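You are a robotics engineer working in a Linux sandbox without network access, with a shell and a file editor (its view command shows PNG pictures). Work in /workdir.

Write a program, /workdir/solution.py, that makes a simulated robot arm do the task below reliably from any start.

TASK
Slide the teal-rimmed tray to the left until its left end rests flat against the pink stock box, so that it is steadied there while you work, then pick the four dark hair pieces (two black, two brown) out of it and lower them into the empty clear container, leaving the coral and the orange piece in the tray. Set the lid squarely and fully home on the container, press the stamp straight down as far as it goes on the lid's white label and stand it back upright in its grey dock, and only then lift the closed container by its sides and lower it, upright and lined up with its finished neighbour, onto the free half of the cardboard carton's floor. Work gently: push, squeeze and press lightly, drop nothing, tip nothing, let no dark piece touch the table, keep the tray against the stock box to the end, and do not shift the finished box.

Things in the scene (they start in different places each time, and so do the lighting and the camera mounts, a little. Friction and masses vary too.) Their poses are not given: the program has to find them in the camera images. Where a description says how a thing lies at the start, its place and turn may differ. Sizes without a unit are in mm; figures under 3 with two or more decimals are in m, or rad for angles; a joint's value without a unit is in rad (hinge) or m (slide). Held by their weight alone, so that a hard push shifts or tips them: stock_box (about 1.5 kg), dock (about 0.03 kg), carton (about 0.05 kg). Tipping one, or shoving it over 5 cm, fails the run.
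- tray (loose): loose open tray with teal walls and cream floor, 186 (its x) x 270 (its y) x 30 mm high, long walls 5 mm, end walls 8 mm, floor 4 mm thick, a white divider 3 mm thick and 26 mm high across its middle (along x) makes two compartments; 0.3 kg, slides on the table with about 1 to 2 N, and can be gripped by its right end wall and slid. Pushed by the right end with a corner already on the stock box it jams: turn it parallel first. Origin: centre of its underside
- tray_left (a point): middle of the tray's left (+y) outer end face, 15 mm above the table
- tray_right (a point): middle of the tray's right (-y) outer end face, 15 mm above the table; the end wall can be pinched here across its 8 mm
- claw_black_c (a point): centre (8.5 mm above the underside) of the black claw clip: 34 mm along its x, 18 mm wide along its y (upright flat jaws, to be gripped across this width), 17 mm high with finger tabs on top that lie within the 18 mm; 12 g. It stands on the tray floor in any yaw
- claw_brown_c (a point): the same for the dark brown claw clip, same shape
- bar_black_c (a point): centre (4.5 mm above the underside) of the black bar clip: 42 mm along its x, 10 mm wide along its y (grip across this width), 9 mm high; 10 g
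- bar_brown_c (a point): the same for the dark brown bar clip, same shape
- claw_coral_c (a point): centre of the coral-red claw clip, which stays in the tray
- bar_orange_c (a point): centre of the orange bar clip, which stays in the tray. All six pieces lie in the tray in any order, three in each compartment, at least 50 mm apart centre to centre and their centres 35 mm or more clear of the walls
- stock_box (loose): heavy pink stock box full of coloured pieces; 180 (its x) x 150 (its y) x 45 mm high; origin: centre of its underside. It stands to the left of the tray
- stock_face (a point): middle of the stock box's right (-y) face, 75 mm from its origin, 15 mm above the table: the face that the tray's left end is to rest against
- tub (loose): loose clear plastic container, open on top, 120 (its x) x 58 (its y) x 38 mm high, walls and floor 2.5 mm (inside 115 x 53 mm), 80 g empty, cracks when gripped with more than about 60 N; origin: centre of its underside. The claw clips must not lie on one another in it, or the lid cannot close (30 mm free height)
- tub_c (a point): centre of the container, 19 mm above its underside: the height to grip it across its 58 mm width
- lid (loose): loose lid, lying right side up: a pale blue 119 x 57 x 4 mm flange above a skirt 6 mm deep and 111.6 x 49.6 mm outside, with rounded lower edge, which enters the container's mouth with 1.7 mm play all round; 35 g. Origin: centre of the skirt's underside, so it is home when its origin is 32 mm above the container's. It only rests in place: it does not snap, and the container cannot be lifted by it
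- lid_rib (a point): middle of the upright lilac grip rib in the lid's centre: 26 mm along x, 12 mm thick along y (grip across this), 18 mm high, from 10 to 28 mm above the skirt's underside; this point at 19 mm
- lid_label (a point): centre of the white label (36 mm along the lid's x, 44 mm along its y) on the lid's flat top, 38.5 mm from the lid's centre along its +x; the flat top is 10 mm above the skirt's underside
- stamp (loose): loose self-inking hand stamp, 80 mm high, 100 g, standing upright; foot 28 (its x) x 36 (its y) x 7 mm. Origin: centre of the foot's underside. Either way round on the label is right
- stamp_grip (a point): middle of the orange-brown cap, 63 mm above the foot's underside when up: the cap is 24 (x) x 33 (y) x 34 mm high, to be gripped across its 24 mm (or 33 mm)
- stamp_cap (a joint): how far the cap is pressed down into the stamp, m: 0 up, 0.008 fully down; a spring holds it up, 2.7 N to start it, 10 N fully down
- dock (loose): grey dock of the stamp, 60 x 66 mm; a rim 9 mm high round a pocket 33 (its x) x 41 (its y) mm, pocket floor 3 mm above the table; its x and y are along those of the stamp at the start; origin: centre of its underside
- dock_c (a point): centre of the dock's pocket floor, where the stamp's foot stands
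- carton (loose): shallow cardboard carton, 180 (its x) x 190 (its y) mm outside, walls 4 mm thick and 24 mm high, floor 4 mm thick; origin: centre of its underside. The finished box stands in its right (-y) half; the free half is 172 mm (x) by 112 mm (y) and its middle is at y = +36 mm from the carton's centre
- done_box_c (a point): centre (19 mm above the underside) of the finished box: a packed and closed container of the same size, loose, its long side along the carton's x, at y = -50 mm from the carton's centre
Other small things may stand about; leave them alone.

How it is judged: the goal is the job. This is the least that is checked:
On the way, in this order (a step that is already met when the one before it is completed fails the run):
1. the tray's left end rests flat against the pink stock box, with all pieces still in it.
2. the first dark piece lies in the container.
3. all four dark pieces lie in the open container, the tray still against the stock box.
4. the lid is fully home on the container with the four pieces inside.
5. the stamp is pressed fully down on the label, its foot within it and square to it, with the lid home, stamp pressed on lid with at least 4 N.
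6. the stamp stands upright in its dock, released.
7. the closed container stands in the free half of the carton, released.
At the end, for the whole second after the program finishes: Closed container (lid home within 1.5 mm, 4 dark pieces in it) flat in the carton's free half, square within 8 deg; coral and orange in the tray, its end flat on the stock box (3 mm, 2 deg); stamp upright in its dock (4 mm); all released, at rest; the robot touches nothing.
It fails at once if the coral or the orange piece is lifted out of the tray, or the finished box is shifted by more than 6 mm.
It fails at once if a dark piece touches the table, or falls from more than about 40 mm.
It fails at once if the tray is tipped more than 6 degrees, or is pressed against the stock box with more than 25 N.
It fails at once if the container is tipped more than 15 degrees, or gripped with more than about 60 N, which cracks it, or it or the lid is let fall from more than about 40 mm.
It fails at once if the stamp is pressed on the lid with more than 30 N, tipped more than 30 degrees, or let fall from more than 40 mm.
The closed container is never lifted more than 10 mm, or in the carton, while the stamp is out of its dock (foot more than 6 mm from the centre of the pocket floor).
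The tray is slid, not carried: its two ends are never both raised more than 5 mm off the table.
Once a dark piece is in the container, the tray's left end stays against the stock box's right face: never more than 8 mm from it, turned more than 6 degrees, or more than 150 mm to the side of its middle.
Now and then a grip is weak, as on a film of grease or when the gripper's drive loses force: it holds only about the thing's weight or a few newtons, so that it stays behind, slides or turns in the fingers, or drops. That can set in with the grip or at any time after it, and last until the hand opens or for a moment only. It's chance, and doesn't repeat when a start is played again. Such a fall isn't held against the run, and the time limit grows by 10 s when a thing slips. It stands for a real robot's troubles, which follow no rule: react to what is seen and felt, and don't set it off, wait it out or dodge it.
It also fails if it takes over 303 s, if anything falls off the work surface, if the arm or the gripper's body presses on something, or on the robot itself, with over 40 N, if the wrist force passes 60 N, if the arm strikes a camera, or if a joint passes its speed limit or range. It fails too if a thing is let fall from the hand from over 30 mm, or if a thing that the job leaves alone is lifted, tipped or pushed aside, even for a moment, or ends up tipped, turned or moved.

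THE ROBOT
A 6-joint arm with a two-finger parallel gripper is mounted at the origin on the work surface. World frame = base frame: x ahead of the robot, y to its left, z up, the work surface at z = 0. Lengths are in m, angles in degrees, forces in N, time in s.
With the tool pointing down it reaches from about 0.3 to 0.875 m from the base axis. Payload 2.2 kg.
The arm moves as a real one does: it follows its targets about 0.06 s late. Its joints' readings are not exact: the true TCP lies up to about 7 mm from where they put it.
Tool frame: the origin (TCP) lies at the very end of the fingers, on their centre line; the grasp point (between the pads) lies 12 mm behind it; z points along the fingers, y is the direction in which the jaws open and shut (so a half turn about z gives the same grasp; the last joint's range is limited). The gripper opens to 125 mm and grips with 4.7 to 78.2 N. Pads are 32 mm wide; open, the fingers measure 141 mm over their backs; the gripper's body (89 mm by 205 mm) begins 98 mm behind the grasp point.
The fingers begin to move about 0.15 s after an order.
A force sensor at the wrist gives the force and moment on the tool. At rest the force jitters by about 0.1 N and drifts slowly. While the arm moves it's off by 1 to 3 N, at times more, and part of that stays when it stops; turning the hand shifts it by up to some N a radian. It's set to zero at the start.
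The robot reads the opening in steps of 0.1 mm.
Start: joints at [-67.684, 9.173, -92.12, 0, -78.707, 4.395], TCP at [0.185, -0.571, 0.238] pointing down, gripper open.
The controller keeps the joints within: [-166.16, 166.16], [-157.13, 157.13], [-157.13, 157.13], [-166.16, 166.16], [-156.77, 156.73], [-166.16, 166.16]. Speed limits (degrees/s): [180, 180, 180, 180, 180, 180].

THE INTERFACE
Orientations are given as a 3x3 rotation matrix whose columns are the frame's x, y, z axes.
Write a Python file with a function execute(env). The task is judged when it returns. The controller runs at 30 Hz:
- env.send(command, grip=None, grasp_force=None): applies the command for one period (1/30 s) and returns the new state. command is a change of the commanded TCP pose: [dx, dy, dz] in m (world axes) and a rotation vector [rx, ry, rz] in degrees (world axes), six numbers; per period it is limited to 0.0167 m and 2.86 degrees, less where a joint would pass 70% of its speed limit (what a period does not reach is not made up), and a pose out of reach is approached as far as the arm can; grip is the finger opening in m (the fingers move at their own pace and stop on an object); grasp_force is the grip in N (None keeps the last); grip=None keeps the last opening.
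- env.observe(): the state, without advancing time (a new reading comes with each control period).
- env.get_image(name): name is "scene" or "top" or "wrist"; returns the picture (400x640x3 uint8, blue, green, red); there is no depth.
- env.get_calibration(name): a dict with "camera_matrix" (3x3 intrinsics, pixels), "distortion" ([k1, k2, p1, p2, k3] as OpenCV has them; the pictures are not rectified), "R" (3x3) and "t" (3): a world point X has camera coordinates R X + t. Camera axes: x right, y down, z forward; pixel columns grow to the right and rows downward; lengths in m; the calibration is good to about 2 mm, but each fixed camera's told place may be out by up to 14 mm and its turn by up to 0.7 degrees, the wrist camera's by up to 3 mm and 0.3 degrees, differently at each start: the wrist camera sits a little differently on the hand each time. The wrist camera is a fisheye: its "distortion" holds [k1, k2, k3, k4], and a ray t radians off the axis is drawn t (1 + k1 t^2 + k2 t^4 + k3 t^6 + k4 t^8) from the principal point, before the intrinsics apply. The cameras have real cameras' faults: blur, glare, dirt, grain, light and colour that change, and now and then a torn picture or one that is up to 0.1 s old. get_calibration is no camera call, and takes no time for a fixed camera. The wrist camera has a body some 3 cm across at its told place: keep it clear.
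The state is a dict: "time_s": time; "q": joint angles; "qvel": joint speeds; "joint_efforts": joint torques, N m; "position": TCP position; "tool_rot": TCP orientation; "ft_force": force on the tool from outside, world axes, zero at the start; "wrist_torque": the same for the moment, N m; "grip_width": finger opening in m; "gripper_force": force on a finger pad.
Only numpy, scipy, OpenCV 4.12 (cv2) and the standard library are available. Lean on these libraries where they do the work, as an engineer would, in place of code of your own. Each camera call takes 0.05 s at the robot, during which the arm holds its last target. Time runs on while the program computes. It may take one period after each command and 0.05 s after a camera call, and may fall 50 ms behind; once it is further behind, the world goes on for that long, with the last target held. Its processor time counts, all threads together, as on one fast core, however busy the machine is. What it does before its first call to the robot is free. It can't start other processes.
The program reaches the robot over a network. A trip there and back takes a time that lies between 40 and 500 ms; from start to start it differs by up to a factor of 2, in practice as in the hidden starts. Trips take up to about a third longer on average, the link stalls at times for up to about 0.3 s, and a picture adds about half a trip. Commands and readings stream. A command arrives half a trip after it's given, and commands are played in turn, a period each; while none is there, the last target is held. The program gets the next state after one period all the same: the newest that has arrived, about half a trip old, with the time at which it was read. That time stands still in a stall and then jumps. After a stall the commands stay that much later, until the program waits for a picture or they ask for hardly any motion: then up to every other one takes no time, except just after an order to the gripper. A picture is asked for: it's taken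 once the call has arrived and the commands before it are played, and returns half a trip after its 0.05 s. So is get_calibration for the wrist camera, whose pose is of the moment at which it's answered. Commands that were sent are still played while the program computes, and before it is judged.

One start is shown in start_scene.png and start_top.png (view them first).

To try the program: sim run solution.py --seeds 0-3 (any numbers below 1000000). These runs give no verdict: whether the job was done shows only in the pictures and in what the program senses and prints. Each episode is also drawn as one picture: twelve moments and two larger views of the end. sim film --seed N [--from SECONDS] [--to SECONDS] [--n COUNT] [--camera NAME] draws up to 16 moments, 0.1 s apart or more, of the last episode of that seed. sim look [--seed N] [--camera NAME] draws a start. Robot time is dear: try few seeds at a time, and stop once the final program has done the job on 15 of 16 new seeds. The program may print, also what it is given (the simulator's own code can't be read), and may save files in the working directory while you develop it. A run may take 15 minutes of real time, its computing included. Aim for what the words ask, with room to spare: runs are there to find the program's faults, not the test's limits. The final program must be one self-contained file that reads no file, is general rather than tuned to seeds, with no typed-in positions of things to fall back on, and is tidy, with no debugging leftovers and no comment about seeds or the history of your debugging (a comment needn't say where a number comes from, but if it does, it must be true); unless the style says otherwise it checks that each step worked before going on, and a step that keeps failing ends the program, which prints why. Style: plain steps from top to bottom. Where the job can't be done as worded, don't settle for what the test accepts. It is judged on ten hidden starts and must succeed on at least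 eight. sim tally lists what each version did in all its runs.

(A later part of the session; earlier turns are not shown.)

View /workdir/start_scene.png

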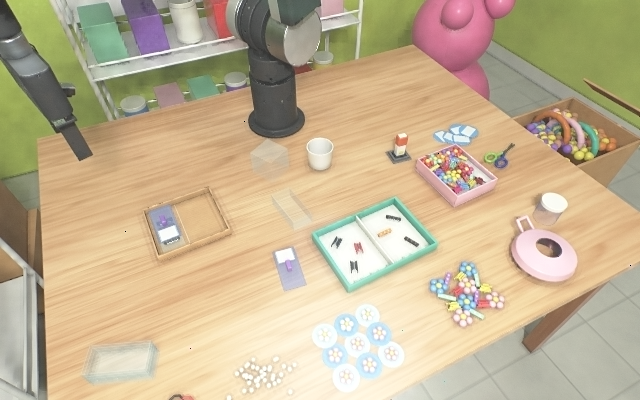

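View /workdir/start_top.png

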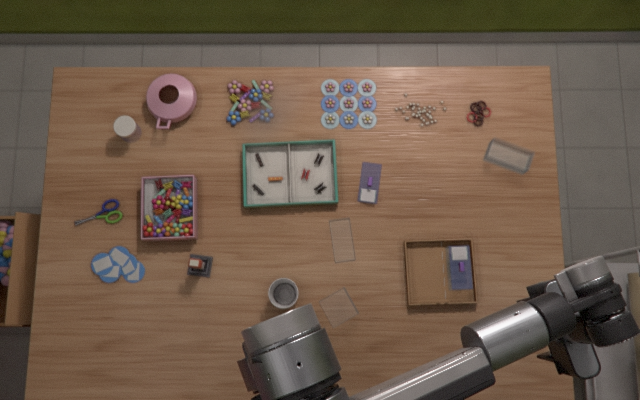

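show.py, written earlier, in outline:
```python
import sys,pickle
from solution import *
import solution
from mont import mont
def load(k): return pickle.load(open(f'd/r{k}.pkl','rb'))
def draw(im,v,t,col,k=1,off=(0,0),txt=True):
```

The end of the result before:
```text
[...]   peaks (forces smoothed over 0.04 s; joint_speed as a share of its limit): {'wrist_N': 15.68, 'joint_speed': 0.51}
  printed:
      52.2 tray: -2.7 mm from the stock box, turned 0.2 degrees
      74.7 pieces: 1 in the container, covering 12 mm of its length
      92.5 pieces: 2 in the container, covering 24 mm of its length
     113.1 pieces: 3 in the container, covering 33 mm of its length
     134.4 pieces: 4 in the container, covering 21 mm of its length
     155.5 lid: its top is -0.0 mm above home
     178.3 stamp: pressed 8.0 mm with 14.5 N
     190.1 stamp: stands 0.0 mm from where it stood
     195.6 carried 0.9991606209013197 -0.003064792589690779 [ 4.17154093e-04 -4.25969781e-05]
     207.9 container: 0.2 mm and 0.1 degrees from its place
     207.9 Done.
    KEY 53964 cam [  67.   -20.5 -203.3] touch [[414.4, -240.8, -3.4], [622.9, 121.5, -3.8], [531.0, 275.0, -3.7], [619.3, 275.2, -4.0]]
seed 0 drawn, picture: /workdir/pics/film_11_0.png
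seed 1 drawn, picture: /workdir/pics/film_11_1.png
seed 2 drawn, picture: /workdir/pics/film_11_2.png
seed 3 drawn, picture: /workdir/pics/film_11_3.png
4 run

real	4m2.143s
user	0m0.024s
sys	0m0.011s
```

```bash
cd /workdir; python3 show.py v 64948 0 185; python3 show.py l 64948 140 152 8; cp m.png m2.png; python3 show.py v 53964 50 220 >/dev/null
cat > pk.py <<'E'
from show import *
for k in sys.argv[1:]:
    D=load(k);T=np.array([l[1]['time_s'] for l in D['log']]);F=np.array([l[1]['ft_force'][2] for l in D['log']])
    lab,n=ndimage.label(F>4)
    print(k,[(round(T[i[0]]),round(F[i[0]])) for i in ndimage.maximum_position(F,lab,range(1,n+1))])
    W=[(round(s['time_s'],1),round(s['gripper_force'],1)) for c,s in D['log'] if c[6] and s['gripper_force']<.7*c[5]]
    if W:print('  weak',W[:3],W[-2:],len(W))
E
python3 pk.py 64948 28735 16607 53964
```

View /workdir/m2.png

View /workdir/m.png

View /workdir/pics/film_11_1.png

```text
5.5 lid [ 437. -473.] yaw -1.4 z 37.8 sc 0.63
5.5 lid [ 437.1 -473. ] yaw -1.4 z 38.5 sc 0.63
6.6 lid [ 437.4 -472.8] yaw -1.6 z 39.0 sc 0.70
9.0 lid [ 434.7 -474.1] yaw -1.4 z 40.4 sc 0.88
11.4 lid [ 435.3 -477.8] yaw -1.5 z 40.3 sc 0.92
14.3 lid [ 602.4 -165.2] yaw 67.4 z 0.8 sc 0.93
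15.3 lid [ 602.5 -165.4] yaw 67.4 z 0.5 sc 0.93
17.6 container [ 414.4 -118.2] yaw -2.4 z 1.7 sc 0.53
18.9 container [ 415.1 -117.9] yaw -1.9 z 1.8 sc 0.54
29.1 dock [325.4 299.1] yaw 6.5 z -13.7 sc 0.52
30.1 dock [326.1 299.5] yaw 6.4 z -13.4 sc 0.60
32.5 stock box [491.1 334.6] yaw -1.3 z -4.1 sc 0.56
33.5 stock box [491.2 335.1] yaw -1.3 z -4.6 sc 0.60
36.0 tray [630.3  82.8] yaw 3.5 z -8.2 sc 0.65
36.9 tray [630.1  82.9] yaw 3.4 z -8.1 sc 0.66
48.3 tray [487.7 127.6] yaw -1.5 z -7.1 sc 0.75
49.5 bar clip [484.6 159.8] yaw 4.5 z 4.0 sc 0.48
49.5 bar clip [530.3  91.1] yaw -17.7 z 4.0 sc 0.47
51.4 claw clip [455.9 204.6] yaw 10.4 z 4.0 sc 0.24
67.8 container [ 414.7 -118. ] yaw -2.2 z 1.2 sc 0.75
69.9 claw clip [441.4  82. ] yaw -22.3 z 4.0 sc 0.41
79.8 container [ 414.7 -118.3] yaw -2.3 z -0.7 sc 0.71
81.0 container [ 414.9 -118.1] yaw -2.1 z 0.1 sc 0.77
90.5 container [ 415.3 -116.7] yaw -1.3 z -7.5 sc 0.41
94.1 bar clip [530.1  90.5] yaw -17.8 z 4.0 sc 0.70
94.1 claw clip [531.7  90. ] yaw -36.3 z 4.0 sc 0.15
109.1 container [ 417.6 -118.6] yaw 1.1 z -8.7 sc 0.34
111.9 bar clip [485.3 160.2] yaw 5.2 z 4.0 sc 0.63
111.9 claw clip [487.2 160.2] yaw 23.4 z 4.0 sc 0.16
126.2 container [ 416.1 -116.8] yaw -1.1 z -6.3 sc 0.39
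129.2 container [ 417.5 -117.7] yaw 1.0 z -8.3 sc 0.39
130.6 container [ 417.6 -117.6] yaw 1.0 z -8.1 sc 0.42
132.3 container [ 417.8 -117.7] yaw -0.9 z -8.7 sc 0.44
134.3 container [ 415.5 -114.7] yaw -0.9 z -7.1 sc 0.29
153.2 lid [ 407.  -117.8] yaw -181.6 z 36.4 sc 0.74
153.2 lid [ 407.2 -117.8] yaw -181.8 z 34.8 sc 0.74
154.6 lid [ 406.7 -117.7] yaw -182.1 z 35.6 sc 0.63
155.9 lid [ 406.2 -117.8] yaw -181.6 z 35.4 sc 0.74
164.9 container [ 388.1 -116. ] yaw -2.3 z 4.9 sc 0.66
166.6 container [ 393.3 -116.8] yaw -2.9 z -1.1 sc 0.52
168.6 container [ 385.5 -114.7] yaw -2.1 z -3.2 sc 0.58
170.7 container [ 387.  -116.2] yaw -1.6 z -1.4 sc 0.70
181.3 lid [ 390.2 -115. ] yaw -1.7 z 37.6 sc 0.73
181.3 lid [ 390.3 -115.1] yaw -1.7 z 36.9 sc 0.73
182.6 lid [ 389.6 -115. ] yaw -1.7 z 36.9 sc 0.75
183.6 lid [ 389.2 -115.1] yaw -1.5 z 37.7 sc 0.73
[(6, 'calibrate_camera'), (11, 'find'), (15, 'find'), (19, 'touch_rim'), (27, 'find'), (30, 'find'), (33, 'find'), (37, 'slide_tray'), (48, 'pack_pieces'), (50, 'pick_piece'), (58, 'place_piece'), (68, 'pick_piece'), (74, 'place_piece'), (90, 'pick_piece'), (100, 'place_piece'), (109, 'pick_piece'), (116, 'place_piece'), (134, 'close_container')]
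140.02 [ 602.5 -165.3    6.3] -112.6 [ 602.5 -165.1    6.8] [ 0.3  0.  -0.1] w 28.0/28.0 f 0.0
140.28 [ 602.5 -165.3    5.5] -112.6 [ 602.6 -165.3    6.2] [0.5 0.3 0.9] w 28.0/28.0 f 0.5
140.54 [ 602.5 -165.3    6.9] -112.6 [ 602.7 -165.4    6.1] [-0.7  0.9  5.7] w 28.0/28.0 f 2.9
140.82 [ 602.5 -165.3    8.2] -112.6 [ 602.7 -165.4    6.2] [-0.   0.3  1.7] w 26.5/28.0 f 1.0
141.07 [ 602.5 -165.3    8.2] -112.6 [ 602.3 -165.3    7.3] [ 0.6  0.2 -0. ] w 14.5/28.0 f 0.0
141.35 [ 602.5 -165.3    8.2] -112.6 [ 602.1 -165.3    7.7] [ 0.5  0.2 -0.2] w 0.0/17.0 f 0.0
141.61 [ 602.5 -165.3    8.2] -112.6 [ 602.2 -165.3    7.8] [0.6 0.1 0.1] w 0.0/12.0 f 12.0
141.88 [ 602.5 -165.3    8.9] -112.6 [ 602.1 -165.3    7.8] [ 0.6  0.2 -0.1] w 0.0/12.0 f 12.0
142.15 [ 602.5 -165.3   24.9] -112.6 [ 600.8 -165.     9.6] [ 0.4  0.2 -1.3] w 0.0/12.0 f 12.0
142.42 [ 602.5 -165.3   46.8] -112.6 [ 602.9 -165.4   31.1] [ 0.5  0.  -0.5] w 0.0/12.0 f 12.0
142.68 [ 602.5 -165.3   60.4] -112.6 [ 602.5 -165.3   52.4] [ 0.6  0.1 -0.5] w 0.0/12.0 f 12.0
142.95 [ 602.5 -165.3   60.7] -112.6 [ 602.5 -165.3   60.8] [ 0.6  0.1 -0.6] w 0.0/12.0 f 12.0
143.21 [ 600.6 -164.8   60.7] -111.5 [ 602.4 -165.4   60.7] [ 0.4  0.3 -0.8] w 0.0/12.0 f 12.0
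143.47 [ 584.7 -160.8   60.7] -102.1 [ 598.9 -164.7   60.7] [ 1.6  0.2 -0.3] w 0.0/12.0 f 12.0
143.75 [ 552.2 -152.6   60.7] -83.0 [ 577.7 -160.2   60.9] [ 1.  -0.1 -0.3] w 0.0/12.0 f 12.0
144.01 [ 515.5 -143.4   60.7] -61.4 [ 544.  -151.6   61.5] [-0.6 -0.1 -0.5] w 0.0/12.0 f 12.0
144.28 [ 478.8 -134.2   60.7] -39.8 [ 507.6 -142.4   62. ] [ 0.2  0.3 -0.1] w 0.0/12.0 f 12.0
144.55 [ 443.3 -125.2   60.7] -18.9 [ 470.1 -132.8   62.4] [-1.5  0.8 -0.8] w 0.0/12.0 f 12.0
144.81 [ 420.3 -119.4   60.7] -5.4 [ 437.3 -124.5   62.7] [-1.5  0.4 -0.4] w 0.0/12.0 f 12.0
145.07 [ 414.8 -118.    60.7] -2.1 [ 419.3 -119.8   62.9] [-1.5 -0.5 -0.7] w 0.0/12.0 f 12.0
145.35 [ 414.8 -118.    60.7] -2.1 [ 415.9 -118.6   62. ] [-1.   0.  -0.5] w 0.0/12.0 f 12.0
145.61 [ 414.8 -118.    60.7] -2.1 [ 415.1 -118.2   60.9] [-1.   0.1 -0.6] w 0.0/12.0 f 12.0
145.88 [ 414.8 -118.    57.2] -2.1 [ 414.7 -118.1   60.6] [-0.8  0.  -0.4] w 0.0/12.0 f 12.0
146.15 [ 414.8 -118.    48.8] -2.1 [ 414.1 -118.    54.5] [-1.  -0.  -0.5] w 0.0/12.0 f 12.0
146.41 [ 414.8 -118.    48.7] -2.1 [ 414.4 -118.    48.3] [-0.8 -0.1  0.2] w 0.0/12.0 f 12.0
146.68 [ 414.8 -118.    48.6] -2.1 [ 414.4 -118.    48.2] [-1.2  0.1  0.4] w 0.0/12.0 f 12.0
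146.95 [ 414.8 -118.    47.8] -2.1 [ 414.6 -118.1   48.2] [-1.2 -0.1 -0. ] w 0.0/12.0 f 12.0
147.21 [ 414.8 -118.    47. ] -2.1 [ 415.3 -118.2   48.2] [-1.1  0.1  0.1] w 0.0/12.0 f 12.0
147.48 [ 414.8 -118.    47.8] -2.1 [ 415.5 -118.3   47.6] [-2.3  0.8  6.2] w 12.0/12.0 f 12.0
147.74 [ 414.8 -118.    47.8] -2.1 [ 415.5 -118.3   47.4] [-1.9  0.4  4.8] w 28.0/12.0 f 12.0
148.02 [ 414.8 -118.    47.8] -2.1 [ 414.3 -118.    46.8] [-0.9 -0.1 -0. ] w 28.0/27.4 f 0.0
148.28 [ 414.8 -118.    47.8] -2.1 [ 414.2 -118.    47.2] [-0.9  0.2 -0.2] w 28.0/28.0 f 0.0
148.54 [ 414.8 -118.    47.8] -2.1 [ 414.2 -117.9   47.2] [-0.9 -0.1 -0.2] w 28.0/28.0 f 0.0
148.82 [ 414.8 -118.    47.8] -2.1 [ 414.2 -117.9   47.2] [-1.  -0.  -0.3] w 28.0/28.0 f 0.0
149.07 [ 414.8 -118.    47.8] -2.1 [ 414.2 -117.9   47.2] [-1.  -0.  -0.2] w 28.0/28.0 f 0.0
149.34 [ 414.8 -118.    47.8] -2.1 [ 414.2 -117.9   47.2] [-1.  -0.1 -0.2] w 28.0/28.0 f 0.0
149.61 [ 414.8 -118.    47.2] -2.1 [ 414.2 -117.9   47.2] [-1.   0.1 -0.2] w 28.0/28.0 f 0.0
149.88 [ 414.8 -118.    46.4] -2.1 [ 414.1 -117.9   47.2] [-1.1  0.1 -0.2] w 28.0/28.0 f 0.0
150.15 [ 414.8 -118.    45.6] -2.1 [ 414.6 -118.    46.2] [-1.  -0.  -0.1] w 28.0/28.0 f 0.0
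150.40 [ 414.8 -118.    44.8] -2.1 [ 414.5 -118.    45.2] [-1.  -0.1 -0.3] w 28.0/28.0 f 0.0
150.68 [ 414.8 -118.    44. ] -2.1 [ 414.7 -118.    44.4] [-1.1 -0.  -0.2] w 28.0/28.0 f 0.0
150.94 [ 414.8 -118.    43.2] -2.1 [ 414.7 -118.    43.7] [-1.2  0.2  0.8] w 28.0/28.0 f 0.5
151.22 [ 414.8 -118.    43.8] -2.1 [ 414.9 -118.1   43.4] [-2.5  0.6  5.5] w 28.0/28.0 f 3.0
151.48 [ 414.8 -118.    57.5] -2.1 [ 414.9 -118.1   43.7] [-0.3 -0.2  0.2] w 28.0/28.0 f 0.3
151.73 [ 414.8 -118.    80.3] -2.1 [ 414.1 -117.9   60.9] [-0.7 -0.   0.5] w 28.0/28.0 f 0.0
64948 [(26, 10), (56, 8), (64, 7), (78, 10), (85, 25), (87, 53), (98, 7), (106, 7), (123, 46), (141, 6), (148, 7), (151, 7), (159, 5), (177, 7), (179, 7), (188, 9), (201, 9), (205, 8), (213, 6), (227, 9), (230, 8)]
28735 [(27, 6), (59, 7), (68, 7), (78, 7), (87, 6), (97, 7), (106, 8), (116, 7), (125, 6), (138, 6), (147, 9), (149, 9), (167, 4), (167, 4), (171, 15), (180, 4), (180, 4), (196, 8)]
16607 [(27, 6), (58, 7), (67, 7), (84, 7), (94, 7), (104, 5), (113, 9), (122, 5), (134, 7), (143, 7), (145, 7), (163, 4), (167, 13), (176, 5), (176, 4), (192, 8)]
53964 [(28, 8), (62, 7), (72, 10), (89, 16), (100, 7), (110, 8), (121, 7), (131, 7), (144, 6), (154, 10), (156, 10), (173, 5), (174, 4), (178, 14), (187, 6), (187, 6), (204, 9)]
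  weak [(83.4, 1.6), (83.4, 1.2), (83.5, 1.1)] [(83.4, 1.2), (83.5, 1.1)] 3
```

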